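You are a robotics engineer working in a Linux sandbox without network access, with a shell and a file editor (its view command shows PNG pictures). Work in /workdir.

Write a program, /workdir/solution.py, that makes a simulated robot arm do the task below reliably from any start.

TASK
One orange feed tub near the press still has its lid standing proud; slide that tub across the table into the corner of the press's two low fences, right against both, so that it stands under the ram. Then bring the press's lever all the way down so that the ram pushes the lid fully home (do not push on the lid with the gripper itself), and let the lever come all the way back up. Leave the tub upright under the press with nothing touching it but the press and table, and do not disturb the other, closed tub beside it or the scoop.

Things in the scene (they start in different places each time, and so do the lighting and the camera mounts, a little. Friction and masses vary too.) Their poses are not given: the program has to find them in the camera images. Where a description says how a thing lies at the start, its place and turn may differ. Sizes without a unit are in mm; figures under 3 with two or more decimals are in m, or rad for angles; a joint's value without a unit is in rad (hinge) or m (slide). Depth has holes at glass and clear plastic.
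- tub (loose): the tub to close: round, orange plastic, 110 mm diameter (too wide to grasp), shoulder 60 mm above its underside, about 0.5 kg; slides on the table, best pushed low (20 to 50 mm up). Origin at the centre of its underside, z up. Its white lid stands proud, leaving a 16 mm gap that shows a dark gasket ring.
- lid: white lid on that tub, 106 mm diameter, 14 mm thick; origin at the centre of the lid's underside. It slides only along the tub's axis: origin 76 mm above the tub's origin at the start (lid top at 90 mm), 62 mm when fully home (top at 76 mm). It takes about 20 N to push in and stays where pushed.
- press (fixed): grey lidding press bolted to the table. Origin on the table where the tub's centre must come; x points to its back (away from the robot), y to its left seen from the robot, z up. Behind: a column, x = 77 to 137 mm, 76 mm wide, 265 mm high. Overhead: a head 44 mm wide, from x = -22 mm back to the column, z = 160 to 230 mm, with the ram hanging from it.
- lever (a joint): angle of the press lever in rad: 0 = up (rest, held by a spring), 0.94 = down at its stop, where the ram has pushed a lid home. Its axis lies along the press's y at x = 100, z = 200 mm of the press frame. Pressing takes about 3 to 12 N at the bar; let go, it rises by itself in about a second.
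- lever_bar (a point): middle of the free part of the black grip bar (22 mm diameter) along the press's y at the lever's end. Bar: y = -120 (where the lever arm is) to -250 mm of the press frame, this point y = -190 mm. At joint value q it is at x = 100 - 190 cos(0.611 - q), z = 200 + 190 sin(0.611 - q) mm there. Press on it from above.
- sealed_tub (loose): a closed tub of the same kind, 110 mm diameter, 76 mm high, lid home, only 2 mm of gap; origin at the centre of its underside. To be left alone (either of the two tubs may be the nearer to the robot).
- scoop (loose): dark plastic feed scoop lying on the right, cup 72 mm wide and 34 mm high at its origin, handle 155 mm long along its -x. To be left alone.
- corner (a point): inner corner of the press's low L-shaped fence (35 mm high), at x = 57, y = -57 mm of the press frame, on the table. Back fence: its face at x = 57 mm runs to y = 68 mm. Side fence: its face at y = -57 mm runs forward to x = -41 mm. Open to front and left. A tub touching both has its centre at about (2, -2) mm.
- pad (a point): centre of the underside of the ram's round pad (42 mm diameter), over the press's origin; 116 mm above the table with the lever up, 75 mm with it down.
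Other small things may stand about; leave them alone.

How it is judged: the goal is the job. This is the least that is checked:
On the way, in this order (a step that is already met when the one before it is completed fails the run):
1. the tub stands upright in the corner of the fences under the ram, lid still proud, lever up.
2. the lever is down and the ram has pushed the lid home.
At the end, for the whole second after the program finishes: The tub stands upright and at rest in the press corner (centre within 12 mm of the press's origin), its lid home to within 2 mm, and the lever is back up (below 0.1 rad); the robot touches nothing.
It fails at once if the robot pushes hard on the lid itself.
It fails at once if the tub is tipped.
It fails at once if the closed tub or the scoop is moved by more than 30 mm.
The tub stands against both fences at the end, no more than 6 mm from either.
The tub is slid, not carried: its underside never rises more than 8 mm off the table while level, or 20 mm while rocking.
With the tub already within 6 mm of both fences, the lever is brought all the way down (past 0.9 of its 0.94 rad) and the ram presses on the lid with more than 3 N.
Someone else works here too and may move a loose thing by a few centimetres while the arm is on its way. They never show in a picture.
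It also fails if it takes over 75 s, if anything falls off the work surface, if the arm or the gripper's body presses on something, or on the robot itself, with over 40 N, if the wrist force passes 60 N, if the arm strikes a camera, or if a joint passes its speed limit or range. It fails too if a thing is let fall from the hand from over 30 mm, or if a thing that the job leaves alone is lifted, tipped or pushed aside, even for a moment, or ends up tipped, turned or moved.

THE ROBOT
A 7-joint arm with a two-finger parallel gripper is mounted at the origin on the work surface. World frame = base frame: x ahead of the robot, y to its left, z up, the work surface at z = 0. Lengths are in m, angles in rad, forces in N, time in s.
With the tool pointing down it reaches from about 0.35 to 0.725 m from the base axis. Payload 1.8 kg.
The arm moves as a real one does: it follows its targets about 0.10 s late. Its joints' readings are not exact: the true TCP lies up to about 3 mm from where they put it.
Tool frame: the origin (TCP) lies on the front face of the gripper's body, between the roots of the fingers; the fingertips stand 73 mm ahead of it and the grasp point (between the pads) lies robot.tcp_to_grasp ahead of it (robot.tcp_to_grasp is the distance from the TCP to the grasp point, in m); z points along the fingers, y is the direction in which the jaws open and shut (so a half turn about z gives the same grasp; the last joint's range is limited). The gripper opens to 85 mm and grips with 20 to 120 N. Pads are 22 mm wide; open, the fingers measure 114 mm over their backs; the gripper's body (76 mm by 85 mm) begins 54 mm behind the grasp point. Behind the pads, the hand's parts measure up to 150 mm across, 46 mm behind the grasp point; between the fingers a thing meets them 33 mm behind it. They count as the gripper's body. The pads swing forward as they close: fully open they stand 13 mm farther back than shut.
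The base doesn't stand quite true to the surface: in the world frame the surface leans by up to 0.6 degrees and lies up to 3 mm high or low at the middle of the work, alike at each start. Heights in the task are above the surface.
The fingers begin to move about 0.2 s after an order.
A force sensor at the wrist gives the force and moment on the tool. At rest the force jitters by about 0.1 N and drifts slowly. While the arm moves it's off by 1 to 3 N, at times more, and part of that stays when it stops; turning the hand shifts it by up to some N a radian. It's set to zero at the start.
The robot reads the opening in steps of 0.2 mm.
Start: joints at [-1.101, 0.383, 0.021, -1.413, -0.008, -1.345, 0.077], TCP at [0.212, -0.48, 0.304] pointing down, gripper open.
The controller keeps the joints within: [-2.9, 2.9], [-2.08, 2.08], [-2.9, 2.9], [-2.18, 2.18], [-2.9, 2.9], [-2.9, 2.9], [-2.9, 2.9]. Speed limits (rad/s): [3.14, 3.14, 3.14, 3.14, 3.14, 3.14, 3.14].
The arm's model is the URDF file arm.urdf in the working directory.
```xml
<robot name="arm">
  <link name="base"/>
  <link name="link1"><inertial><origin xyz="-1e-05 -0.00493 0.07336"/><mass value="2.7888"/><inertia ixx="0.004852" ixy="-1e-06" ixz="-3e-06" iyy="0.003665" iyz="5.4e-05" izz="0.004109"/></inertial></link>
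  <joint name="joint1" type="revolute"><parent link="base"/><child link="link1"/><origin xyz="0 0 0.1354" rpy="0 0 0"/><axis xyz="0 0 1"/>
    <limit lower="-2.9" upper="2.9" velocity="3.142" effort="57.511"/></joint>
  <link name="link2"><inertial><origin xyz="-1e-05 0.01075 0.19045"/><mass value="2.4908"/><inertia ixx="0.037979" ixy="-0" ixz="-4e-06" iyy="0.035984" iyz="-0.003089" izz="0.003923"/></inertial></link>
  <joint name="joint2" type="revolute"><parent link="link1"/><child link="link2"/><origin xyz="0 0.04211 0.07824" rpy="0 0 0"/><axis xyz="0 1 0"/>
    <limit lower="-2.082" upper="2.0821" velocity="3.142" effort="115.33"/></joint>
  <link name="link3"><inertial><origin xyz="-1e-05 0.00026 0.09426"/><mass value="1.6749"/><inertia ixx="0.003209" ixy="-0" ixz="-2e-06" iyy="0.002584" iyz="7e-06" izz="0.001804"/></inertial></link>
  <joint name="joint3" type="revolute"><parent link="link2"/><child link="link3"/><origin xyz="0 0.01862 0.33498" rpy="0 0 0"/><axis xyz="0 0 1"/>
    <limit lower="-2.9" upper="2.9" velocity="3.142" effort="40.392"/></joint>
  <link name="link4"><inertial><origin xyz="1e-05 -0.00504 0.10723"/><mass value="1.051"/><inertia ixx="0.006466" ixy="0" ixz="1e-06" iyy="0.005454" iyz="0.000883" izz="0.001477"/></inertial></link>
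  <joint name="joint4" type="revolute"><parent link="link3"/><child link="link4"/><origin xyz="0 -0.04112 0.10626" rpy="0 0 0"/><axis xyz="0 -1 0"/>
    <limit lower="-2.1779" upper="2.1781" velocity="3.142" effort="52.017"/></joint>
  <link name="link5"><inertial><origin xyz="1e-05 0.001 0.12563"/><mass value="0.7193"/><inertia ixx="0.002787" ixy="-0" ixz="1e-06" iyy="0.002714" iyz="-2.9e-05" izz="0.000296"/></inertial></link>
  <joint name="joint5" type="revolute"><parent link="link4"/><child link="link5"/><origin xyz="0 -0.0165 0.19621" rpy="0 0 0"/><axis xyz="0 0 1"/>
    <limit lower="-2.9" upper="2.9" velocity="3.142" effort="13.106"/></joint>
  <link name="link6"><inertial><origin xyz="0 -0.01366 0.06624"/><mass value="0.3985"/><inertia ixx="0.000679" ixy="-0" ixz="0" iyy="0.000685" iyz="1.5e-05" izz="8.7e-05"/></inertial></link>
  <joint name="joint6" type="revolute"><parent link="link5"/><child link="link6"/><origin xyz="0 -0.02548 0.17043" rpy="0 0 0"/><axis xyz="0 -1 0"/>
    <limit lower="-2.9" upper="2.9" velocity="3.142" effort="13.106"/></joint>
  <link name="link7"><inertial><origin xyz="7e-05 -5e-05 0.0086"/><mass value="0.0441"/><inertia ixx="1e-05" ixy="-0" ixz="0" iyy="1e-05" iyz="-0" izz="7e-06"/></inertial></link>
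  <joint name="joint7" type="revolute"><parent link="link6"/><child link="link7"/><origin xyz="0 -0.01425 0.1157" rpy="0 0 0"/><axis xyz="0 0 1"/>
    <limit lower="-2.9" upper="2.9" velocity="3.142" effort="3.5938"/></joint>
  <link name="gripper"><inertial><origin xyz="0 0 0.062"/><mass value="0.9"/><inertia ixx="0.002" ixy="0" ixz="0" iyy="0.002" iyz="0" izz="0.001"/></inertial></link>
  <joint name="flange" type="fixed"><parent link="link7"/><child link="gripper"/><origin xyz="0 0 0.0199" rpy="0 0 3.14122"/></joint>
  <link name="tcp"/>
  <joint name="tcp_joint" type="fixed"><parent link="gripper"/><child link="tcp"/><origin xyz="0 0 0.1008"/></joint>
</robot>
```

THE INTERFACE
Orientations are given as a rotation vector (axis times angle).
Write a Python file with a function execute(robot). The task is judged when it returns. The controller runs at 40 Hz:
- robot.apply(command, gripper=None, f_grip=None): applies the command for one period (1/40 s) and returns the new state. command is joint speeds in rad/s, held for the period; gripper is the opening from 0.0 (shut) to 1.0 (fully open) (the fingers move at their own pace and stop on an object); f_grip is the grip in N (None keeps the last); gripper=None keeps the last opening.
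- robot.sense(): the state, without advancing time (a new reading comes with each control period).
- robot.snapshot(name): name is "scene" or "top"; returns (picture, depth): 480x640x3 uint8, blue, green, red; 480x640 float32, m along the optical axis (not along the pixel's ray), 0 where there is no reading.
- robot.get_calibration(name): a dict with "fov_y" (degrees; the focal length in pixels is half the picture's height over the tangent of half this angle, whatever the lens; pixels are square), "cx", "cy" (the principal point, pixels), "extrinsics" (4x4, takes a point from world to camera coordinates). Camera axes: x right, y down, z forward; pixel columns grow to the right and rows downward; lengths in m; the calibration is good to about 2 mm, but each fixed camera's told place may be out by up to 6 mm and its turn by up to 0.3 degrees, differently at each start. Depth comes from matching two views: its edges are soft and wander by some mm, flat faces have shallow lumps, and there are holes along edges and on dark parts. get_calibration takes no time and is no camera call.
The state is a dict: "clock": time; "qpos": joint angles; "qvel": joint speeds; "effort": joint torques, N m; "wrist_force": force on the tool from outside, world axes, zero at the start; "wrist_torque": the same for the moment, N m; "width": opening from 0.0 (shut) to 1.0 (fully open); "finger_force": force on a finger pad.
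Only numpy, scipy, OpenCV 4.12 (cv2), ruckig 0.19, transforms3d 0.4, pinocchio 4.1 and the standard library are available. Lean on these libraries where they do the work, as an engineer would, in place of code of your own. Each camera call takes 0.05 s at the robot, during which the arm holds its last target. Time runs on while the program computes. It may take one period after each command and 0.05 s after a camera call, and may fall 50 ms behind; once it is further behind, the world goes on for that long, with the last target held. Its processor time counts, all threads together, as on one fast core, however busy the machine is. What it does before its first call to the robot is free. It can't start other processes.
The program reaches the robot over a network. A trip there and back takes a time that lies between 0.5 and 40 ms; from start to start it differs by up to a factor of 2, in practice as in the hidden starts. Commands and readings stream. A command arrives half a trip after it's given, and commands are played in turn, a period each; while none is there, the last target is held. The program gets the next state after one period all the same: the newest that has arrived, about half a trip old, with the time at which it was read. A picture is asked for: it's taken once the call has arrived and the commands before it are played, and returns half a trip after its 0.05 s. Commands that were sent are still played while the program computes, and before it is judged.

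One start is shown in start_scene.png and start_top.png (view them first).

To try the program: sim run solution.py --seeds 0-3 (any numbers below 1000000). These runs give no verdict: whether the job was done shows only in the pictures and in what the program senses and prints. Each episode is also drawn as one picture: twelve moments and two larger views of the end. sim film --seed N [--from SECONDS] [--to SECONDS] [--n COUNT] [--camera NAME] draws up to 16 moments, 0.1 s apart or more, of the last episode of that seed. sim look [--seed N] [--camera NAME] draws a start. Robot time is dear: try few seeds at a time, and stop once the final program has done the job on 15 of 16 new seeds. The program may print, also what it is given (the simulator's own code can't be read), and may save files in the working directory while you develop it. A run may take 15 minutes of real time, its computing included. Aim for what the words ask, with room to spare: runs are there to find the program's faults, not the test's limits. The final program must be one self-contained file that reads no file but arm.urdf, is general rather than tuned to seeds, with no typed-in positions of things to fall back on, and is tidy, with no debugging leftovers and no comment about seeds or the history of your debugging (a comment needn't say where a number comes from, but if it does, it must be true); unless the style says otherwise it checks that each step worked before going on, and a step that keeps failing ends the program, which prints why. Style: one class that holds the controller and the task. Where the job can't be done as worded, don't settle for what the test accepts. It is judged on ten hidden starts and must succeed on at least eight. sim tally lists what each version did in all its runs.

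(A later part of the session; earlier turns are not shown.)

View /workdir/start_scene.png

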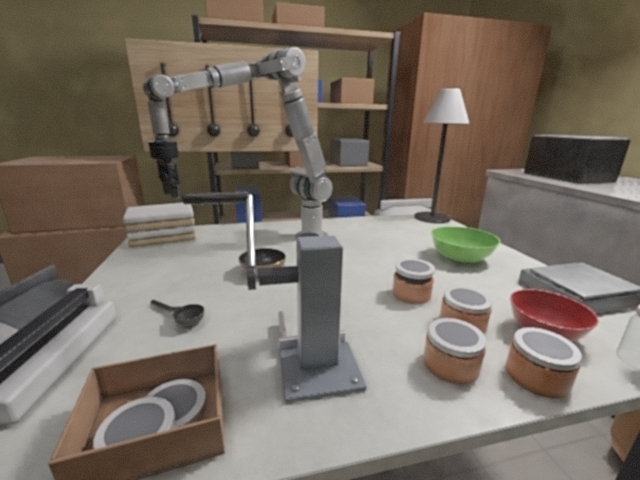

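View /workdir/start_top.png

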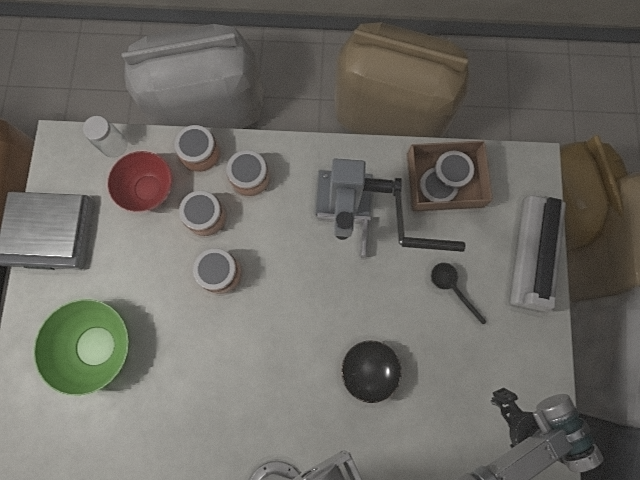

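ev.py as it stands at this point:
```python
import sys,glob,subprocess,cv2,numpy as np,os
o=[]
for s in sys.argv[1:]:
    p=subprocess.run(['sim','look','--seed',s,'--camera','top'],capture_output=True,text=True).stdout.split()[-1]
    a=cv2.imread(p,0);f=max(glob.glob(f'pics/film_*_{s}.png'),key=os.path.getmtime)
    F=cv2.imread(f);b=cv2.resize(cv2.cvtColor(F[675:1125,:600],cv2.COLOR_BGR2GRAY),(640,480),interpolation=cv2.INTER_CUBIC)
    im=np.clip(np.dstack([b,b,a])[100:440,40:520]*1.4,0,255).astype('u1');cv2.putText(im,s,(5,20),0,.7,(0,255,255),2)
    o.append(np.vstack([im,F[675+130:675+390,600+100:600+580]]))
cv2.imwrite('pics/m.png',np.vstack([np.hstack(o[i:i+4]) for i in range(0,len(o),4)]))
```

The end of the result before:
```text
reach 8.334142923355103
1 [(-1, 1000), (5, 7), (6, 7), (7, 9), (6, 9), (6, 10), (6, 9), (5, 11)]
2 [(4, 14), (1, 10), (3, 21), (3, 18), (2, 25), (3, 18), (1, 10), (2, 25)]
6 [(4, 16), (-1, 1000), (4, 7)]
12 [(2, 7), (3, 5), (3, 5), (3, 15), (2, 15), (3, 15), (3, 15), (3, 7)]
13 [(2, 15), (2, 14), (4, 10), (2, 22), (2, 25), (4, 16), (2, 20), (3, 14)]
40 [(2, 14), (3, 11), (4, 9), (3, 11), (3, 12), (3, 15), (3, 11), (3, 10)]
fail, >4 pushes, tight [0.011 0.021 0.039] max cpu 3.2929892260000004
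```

```bash
cd /workdir; python3 - <<'E'
t=open('ev.py').read()
t=t.replace("    im=np.clip(","""    sift=cv2.SIFT_create();(ka,da),(kb,db)=sift.detectAndCompute(a,None),sift.detectAndCompute(b,None)
    m=[x for x,y in cv2.BFMatcher().knnMatch(db,da,k=2) if x.distance<.75*y.distance]
    M,_=cv2.estimateAffine2D(np.float32([kb[x.queryIdx].pt for x in m]),np.float32([ka[x.trainIdx].pt for x in m]),ransacReprojThreshold=1)
    b=cv2.warpAffine(b,M,(640,480))
    im=np.clip(""")
open('ev.py','w').write(t)
E
md5sum solution.py; sim run solution.py --seeds 200-203 | grep -v drawn; sim run solution.py --seeds 204-207 | grep -v drawn; python3 ev.py $(seq 200 207)
```

View /workdir/pics/m.png

```text
42e7b1e7b242a192124b51631b67ed63  solution.py
seed 200: ran (36.25 s, 1.75 s of it while the program computed)
  peaks (forces smoothed over 0.04 s; joint_speed as a share of its limit): {'wrist_N': 22.06, 'joint_speed': 0.58}
  printed:
      7.7 s  the tub met resistance
      9.9 s  gaps to the fences [131.  168.9] mm
     21.4 s  leaned the tub into the corner with 12.4 N
     23.6 s  gaps to the fences [-1.3 -0.3] mm
     34.7 s  lever stopped at 0.96 rad, lid top at 76.0 mm
     34.7 s  done: the lid is home and the lever is back up
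seed 201: ran (29.43 s, 1.22 s of it while the program computed)
  peaks (forces smoothed over 0.04 s; joint_speed as a share of its limit): {'wrist_N': 21.74, 'joint_speed': 0.42}
  printed:
     14.4 s  leaned the tub into the corner with 12.3 N
     16.6 s  gaps to the fences [-1.4 -0.2] mm
     27.9 s  lever stopped at 0.96 rad, lid top at 76.3 mm
     27.9 s  done: the lid is home and the lever is back up
seed 202: ran (37.29 s, 1.75 s of it while the program computed)
  peaks (forces smoothed over 0.04 s; joint_speed as a share of its limit): {'wrist_N': 21.86, 'joint_speed': 0.41}
  printed:
     13.1 s  gaps to the fences [29.8 25. ] mm
     22.6 s  leaned the tub into the corner with 11.9 N
     24.7 s  gaps to the fences [-1.3 -0.3] mm
     35.8 s  lever stopped at 0.96 rad, lid top at 75.9 mm
     35.8 s  done: the lid is home and the lever is back up
seed 203: ran (32.4 s, 1.58 s of it while the program computed)
  peaks (forces smoothed over 0.04 s; joint_speed as a share of its limit): {'wrist_N': 22.18, 'joint_speed': 0.44}; upsets: ['tub was moved 23 mm at 2.3 s']
  printed:
      3.3 s  the tub is not where it was expected
     17.9 s  leaned the tub into the corner with 11.9 N
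     20.1 s  gaps to the fences [-1.1 -0.1] mm
     30.9 s  lever stopped at 0.95 rad, lid top at 75.6 mm
     30.9 s  done: the lid is home and the lever is back up
4 run
seed 204: ran (29.39 s, 1.18 s of it while the program computed)
  peaks (forces smoothed over 0.04 s; joint_speed as a share of its limit): {'wrist_N': 21.73, 'joint_speed': 0.47}
  printed:
     14.6 s  leaned the tub into the corner with 11.5 N
     16.8 s  gaps to the fences [-0.1  0.6] mm
     27.9 s  lever stopped at 0.96 rad, lid top at 77.3 mm
     27.9 s  done: the lid is home and the lever is back up
seed 205: ran (33.27 s, 1.48 s of it while the program computed)
  peaks (forces smoothed over 0.04 s; joint_speed as a share of its limit): {'wrist_N': 20.76, 'joint_speed': 0.4}; upsets: ['tub was moved 21 mm at 2.2 s']
  printed:
      3.3 s  the tub is not where it was expected
     18.6 s  leaned the tub into the corner with 11.5 N
     20.8 s  gaps to the fences [-1.1  0.1] mm
     31.8 s  lever stopped at 0.96 rad, lid top at 75.7 mm
     31.8 s  done: the lid is home and the lever is back up
seed 206: ran (37.9 s, 2.26 s of it while the program computed)
  peaks (forces smoothed over 0.04 s; joint_speed as a share of its limit): {'wrist_N': 21.64, 'joint_speed': 0.39}; upsets: ['tub was moved 22 mm at 3.0 s']
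  printed:
      3.5 s  the tub is not where it was expected
     13.9 s  gaps to the fences [17.9 39.7] mm
     23.1 s  leaned the tub into the corner with 12.3 N
     25.2 s  gaps to the fences [-0.8 -0. ] mm
     36.4 s  lever stopped at 0.96 rad, lid top at 76.3 mm
     36.4 s  done: the lid is home and the lever is back up
seed 207: ran (31.4 s, 1.56 s of it while the program computed)
  peaks (forces smoothed over 0.04 s; joint_speed as a share of its limit): {'wrist_N': 22.15, 'joint_speed': 0.51}; upsets: ['tub was moved 16 mm at 2.6 s']
  printed:
      3.4 s  the tub is not where it was expected
     17.0 s  leaned the tub into the corner with 13.0 N
     19.1 s  gaps to the fences [-0.9  0.7] mm
     29.9 s  lever stopped at 0.96 rad, lid top at 76.2 mm
     29.9 s  done: the lid is home and the lever is back up
4 run
```

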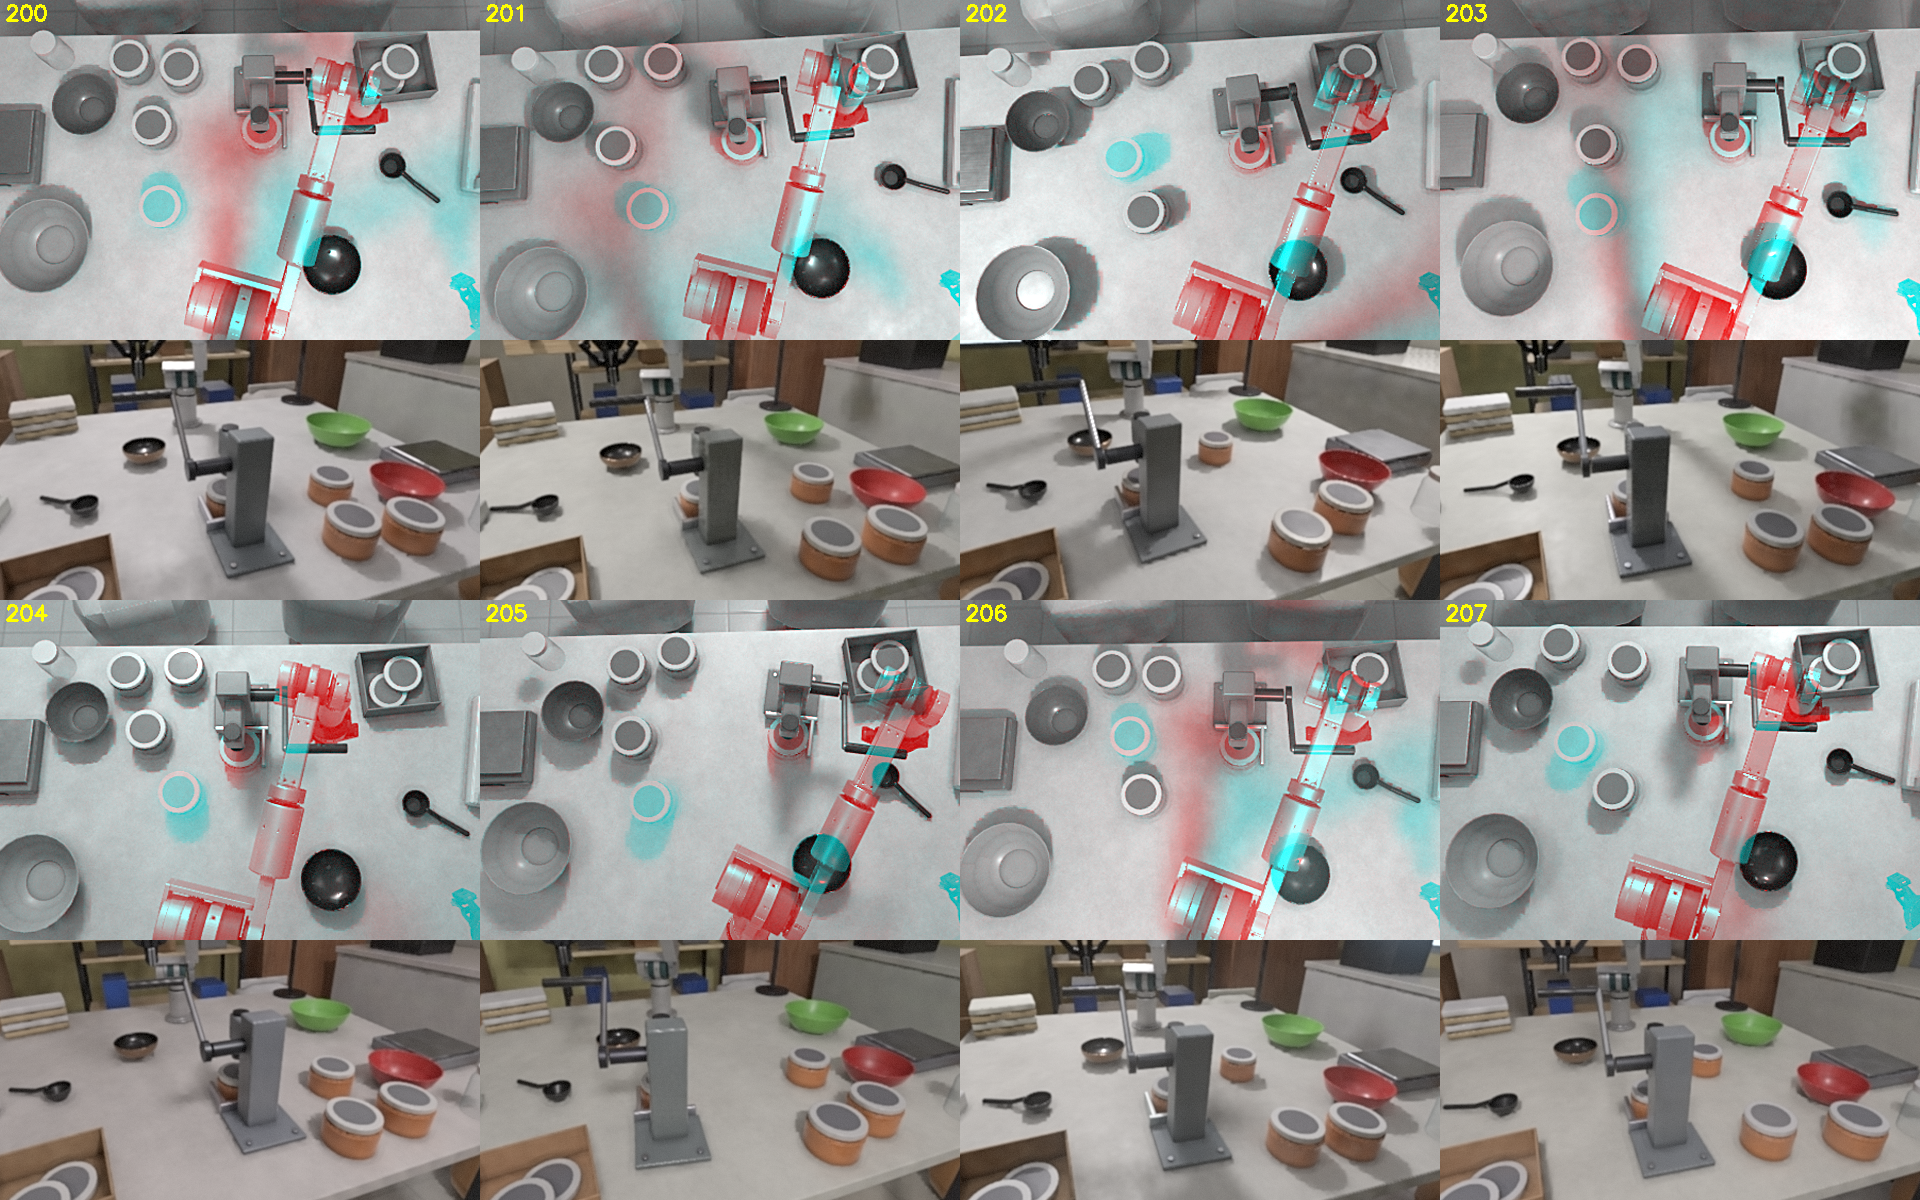

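```bash
cd /workdir; sim run solution.py --seeds 208-211 | grep -v drawn; sim run solution.py --seeds 212-215 | grep -v drawn; python3 ev.py $(seq 208 215); sim film --seed 200 --from 6.8 --to 8.4 --n 6 --camera scene
```

View /workdir/pics/m.png

```text
seed 208: ran (35.82 s, 1.55 s of it while the program computed)
  peaks (forces smoothed over 0.04 s; joint_speed as a share of its limit): {'wrist_N': 21.27, 'joint_speed': 0.43}
  printed:
     10.8 s  gaps to the fences [65.7 77.8] mm
     20.9 s  leaned the tub into the corner with 11.8 N
     23.0 s  gaps to the fences [-1.1 -0.3] mm
     34.3 s  lever stopped at 0.96 rad, lid top at 76.3 mm
     34.3 s  done: the lid is home and the lever is back up
seed 209: ran (36.18 s, 1.49 s of it while the program computed)
  peaks (forces smoothed over 0.04 s; joint_speed as a share of its limit): {'wrist_N': 21.5, 'joint_speed': 0.5}
  printed:
     11.3 s  gaps to the fences [26.5 34.8] mm
     21.4 s  leaned the tub into the corner with 11.6 N
     23.6 s  gaps to the fences [-0.9  0.1] mm
     34.7 s  lever stopped at 0.96 rad, lid top at 76.0 mm
     34.7 s  done: the lid is home and the lever is back up
seed 210: ran (30.21 s, 1.39 s of it while the program computed)
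  peaks (forces smoothed over 0.04 s; joint_speed as a share of its limit): {'wrist_N': 22.07, 'joint_speed': 0.51}; upsets: ['tub was moved 23 mm at 2.6 s']
  printed:
      3.4 s  the tub is not where it was expected
     15.9 s  leaned the tub into the corner with 12.0 N
     18.0 s  gaps to the fences [-0.9 -0.4] mm
     28.7 s  lever stopped at 0.96 rad, lid top at 76.2 mm
     28.7 s  done: the lid is home and the lever is back up
seed 211: ran (43.17 s, 2.48 s of it while the program computed)
  peaks (forces smoothed over 0.04 s; joint_speed as a share of its limit): {'wrist_N': 21.89, 'joint_speed': 0.6}; upsets: ['tub was moved 22 mm at 2.6 s']
  printed:
      3.4 s  the tub is not where it was expected
     11.9 s  gaps to the fences [236.7 366.1] mm
     28.5 s  leaned the tub into the corner with 11.8 N
     30.6 s  gaps to the fences [-0.8 -0.1] mm
     41.7 s  lever stopped at 0.96 rad, lid top at 76.8 mm
     41.7 s  done: the lid is home and the lever is back up
4 run
seed 212: ran (45.07 s, 2.87 s of it while the program computed)
  peaks (forces smoothed over 0.04 s; joint_speed as a share of its limit): {'wrist_N': 22.88, 'joint_speed': 0.44}
  printed:
      9.7 s  gaps to the fences [-47.7 290.9] mm
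     20.0 s  gaps to the fences [30.9 41.1] mm
     30.4 s  leaned the tub into the corner with 12.0 N
     32.5 s  gaps to the fences [-0.7  0.1] mm
     43.6 s  lever stopped at 0.96 rad, lid top at 75.6 mm
     43.6 s  done: the lid is home and the lever is back up
seed 213: ran (35.54 s, 1.49 s of it while the program computed)
  peaks (forces smoothed over 0.04 s; joint_speed as a share of its limit): {'wrist_N': 22.24, 'joint_speed': 0.42}
  printed:
      9.3 s  gaps to the fences [ 98.2 109.1] mm
     20.8 s  leaned the tub into the corner with 11.7 N
     22.9 s  gaps to the fences [-0.4  0.1] mm
     34.0 s  lever stopped at 0.96 rad, lid top at 76.4 mm
     34.0 s  done: the lid is home and the lever is back up
seed 214: ran (38.88 s, 2.76 s of it while the program computed)
  peaks (forces smoothed over 0.04 s; joint_speed as a share of its limit): {'wrist_N': 21.48, 'joint_speed': 0.39}; upsets: ['tub was moved 24 mm at 3.2 s']
  printed:
      4.0 s  the tub is not where it was expected
     15.7 s  gaps to the fences [17.3 38.2] mm
     24.0 s  leaned the tub into the corner with 12.0 N
     26.2 s  gaps to the fences [-0.9  0.2] mm
     37.4 s  lever stopped at 0.96 rad, lid top at 76.9 mm
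     37.4 s  done: the lid is home and the lever is back up
seed 215: ran (29.92 s, 1.46 s of it while the program computed)
  peaks (forces smoothed over 0.04 s; joint_speed as a share of its limit): {'wrist_N': 23.08, 'joint_speed': 0.4}; upsets: ['tub was moved 25 mm at 2.1 s']
  printed:
      3.3 s  the tub is not where it was expected
     15.3 s  leaned the tub into the corner with 12.0 N
     17.4 s  gaps to the fences [-1.4 -0.7] mm
     28.4 s  lever stopped at 0.95 rad, lid top at 75.4 mm
     28.4 s  done: the lid is home and the lever is back up
4 run
picture: /workdir/pics/part_2_200.png
```

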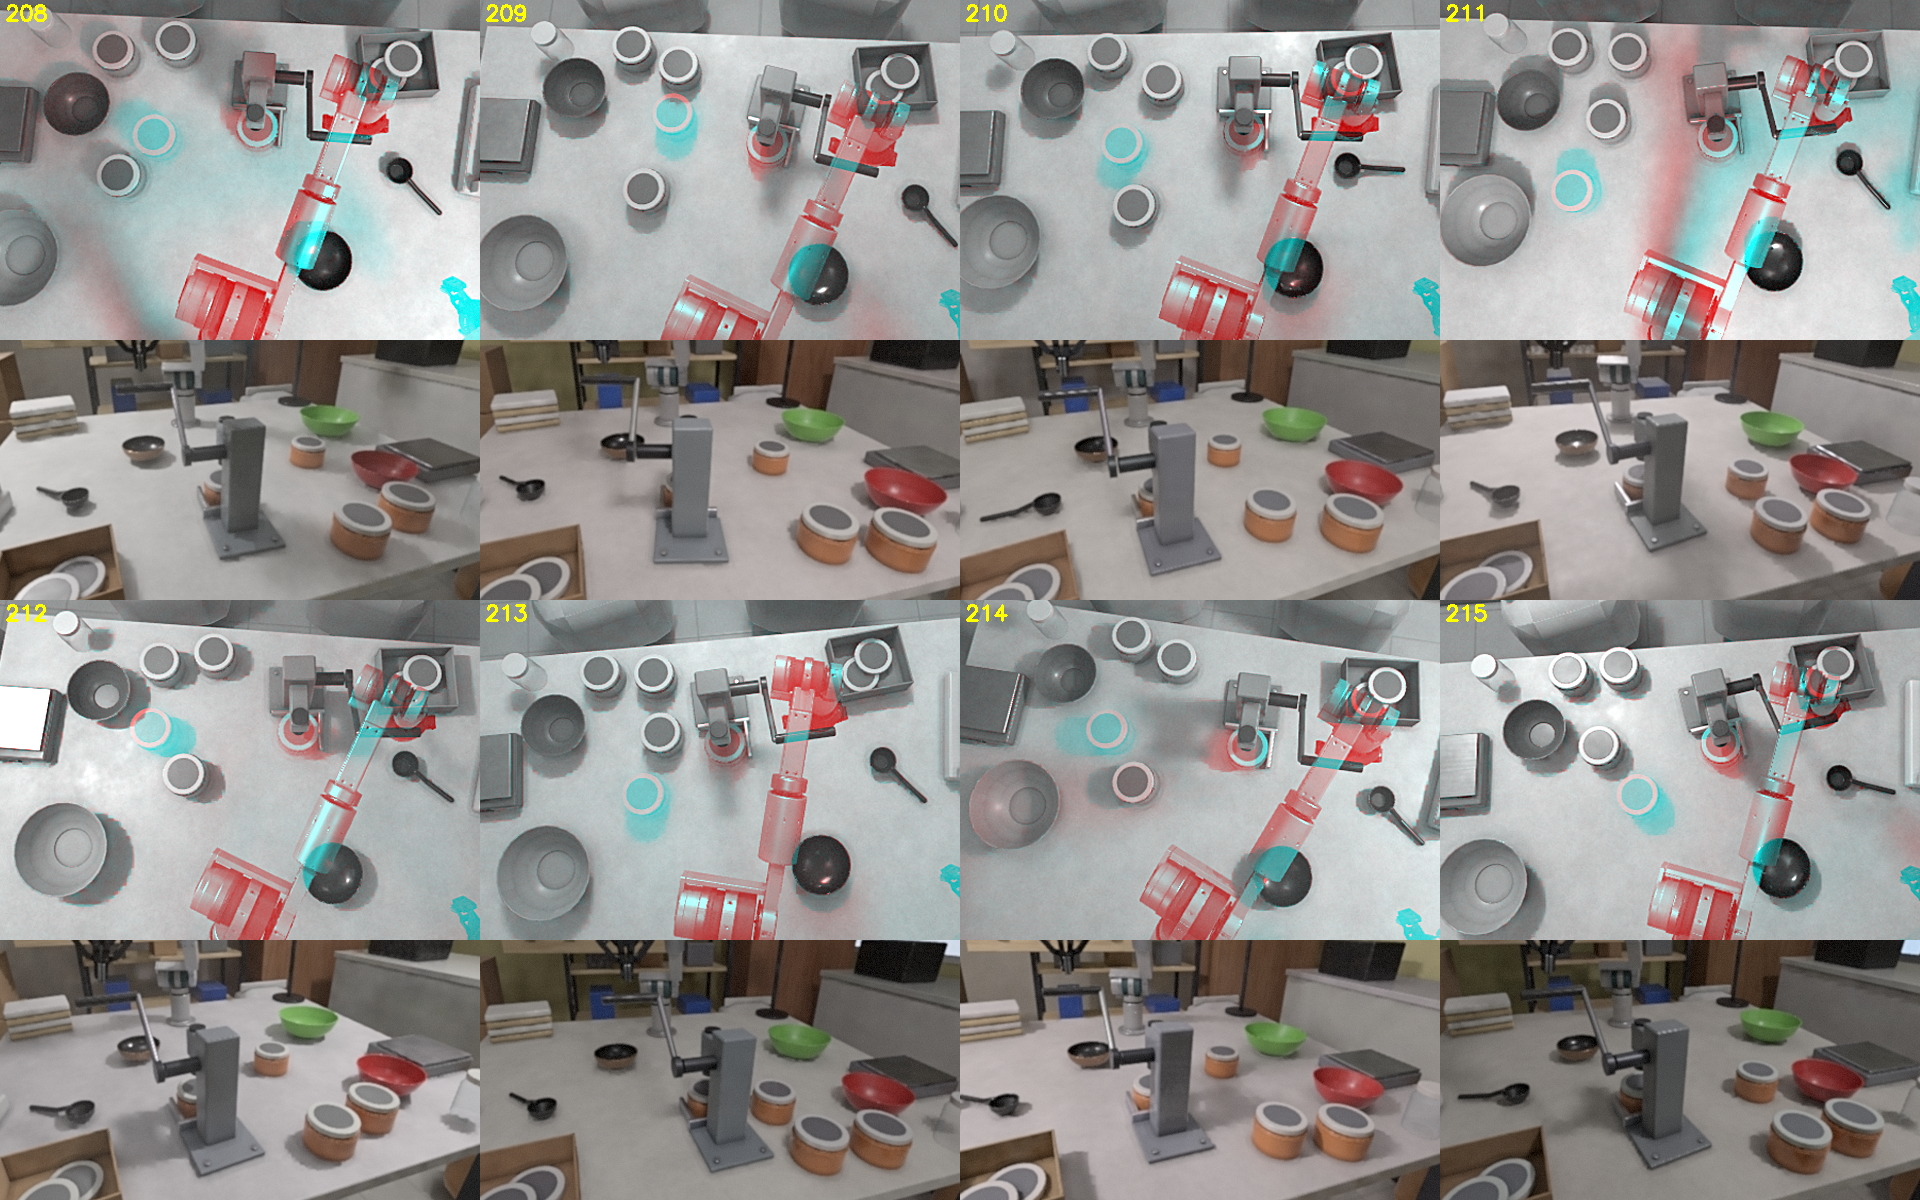

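View /workdir/pics/part_2_200.png

```bash
cd /workdir; md5sum solution.py; sim tally | tail -30; grep -niE "seed|debug" solution.py; mkdir -p dev; mv a?.py an.py d?.py dbg.py dry.py e?.py grab.py lg.py m?.py off.py tq.py tail.txt out.txt data logs dev/ 2>/dev/null; rm -rf __pycache__; ls
```

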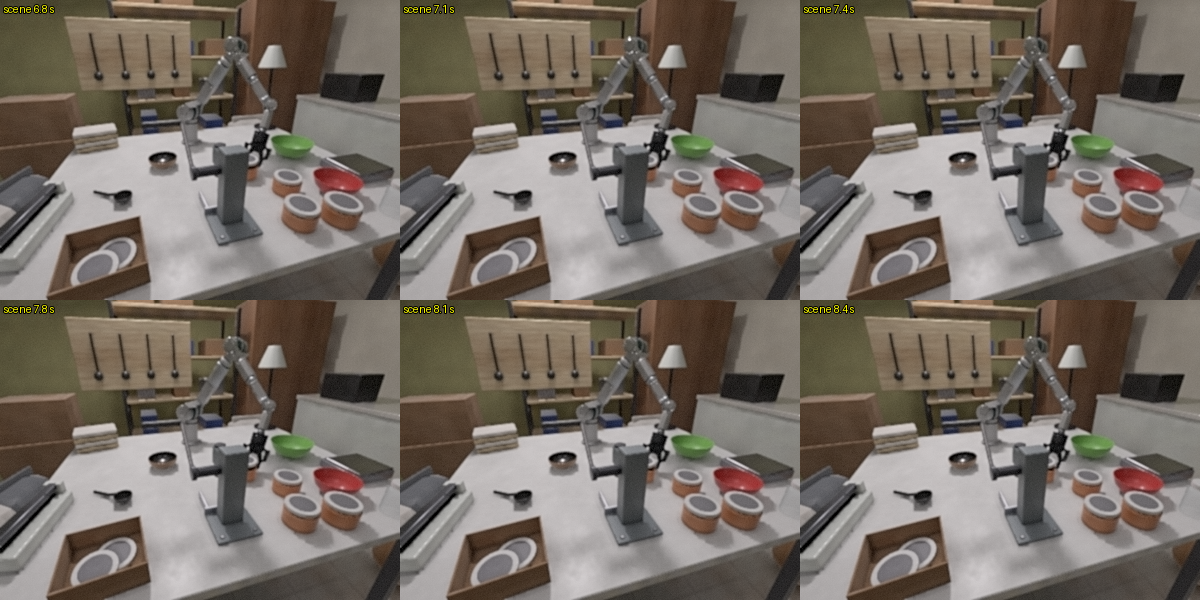

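```text
42e7b1e7b242a192124b51631b67ed63  solution.py
version 1, grab.py: 8 runs, on seeds 0-7; peak wrist force 0 N, highest fall 0 mm, largest shift of a thing to be left alone 0 mm
version 2, grab.py: 33 runs, on seeds 8-39,105; peak wrist force 0 N, highest fall 0 mm, largest shift of a thing to be left alone 0 mm
version 3, dbg.py: 1 runs, on seeds 5; peak wrist force 12 N, highest fall 0 mm, largest shift of a thing to be left alone 0 mm
version 4, dbg.py: 2 runs, on seeds 5,13; peak wrist force 23 N, highest fall 2 mm, largest shift of a thing to be left alone 0 mm
version 5, dbg.py: 3 runs, on seeds 2,5-6; peak wrist force 23 N, highest fall 0 mm, largest shift of a thing to be left alone 0 mm
version 6, dbg.py: 4 runs, on seeds 1,11-12,14; peak wrist force 23 N, highest fall 0 mm, largest shift of a thing to be left alone 0 mm
version 7, dbg.py: 2 runs, on seeds 12,14; peak wrist force 23 N, highest fall 0 mm, largest shift of a thing to be left alone 0 mm
version 8, solution.py: 8 runs, on seeds 100-107; peak wrist force 23 N, highest fall 0 mm, largest shift of a thing to be left alone 0 mm
version 9, dbg.py: 1 runs, on seeds 105; peak wrist force 6 N, highest fall 0 mm, largest shift of a thing to be left alone 0 mm
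version 10, dbg.py: 1 runs, on seeds 105; peak wrist force 22 N, highest fall 0 mm, largest shift of a thing to be left alone 0 mm
version 11, solution.py as it stands: 16 runs, on seeds 200-215; peak wrist force 23 N, highest fall 0 mm, largest shift of a thing to be left alone 0 mm
arm.urdf
dev
pics
solution.py
start_scene.png
start_top.png
```

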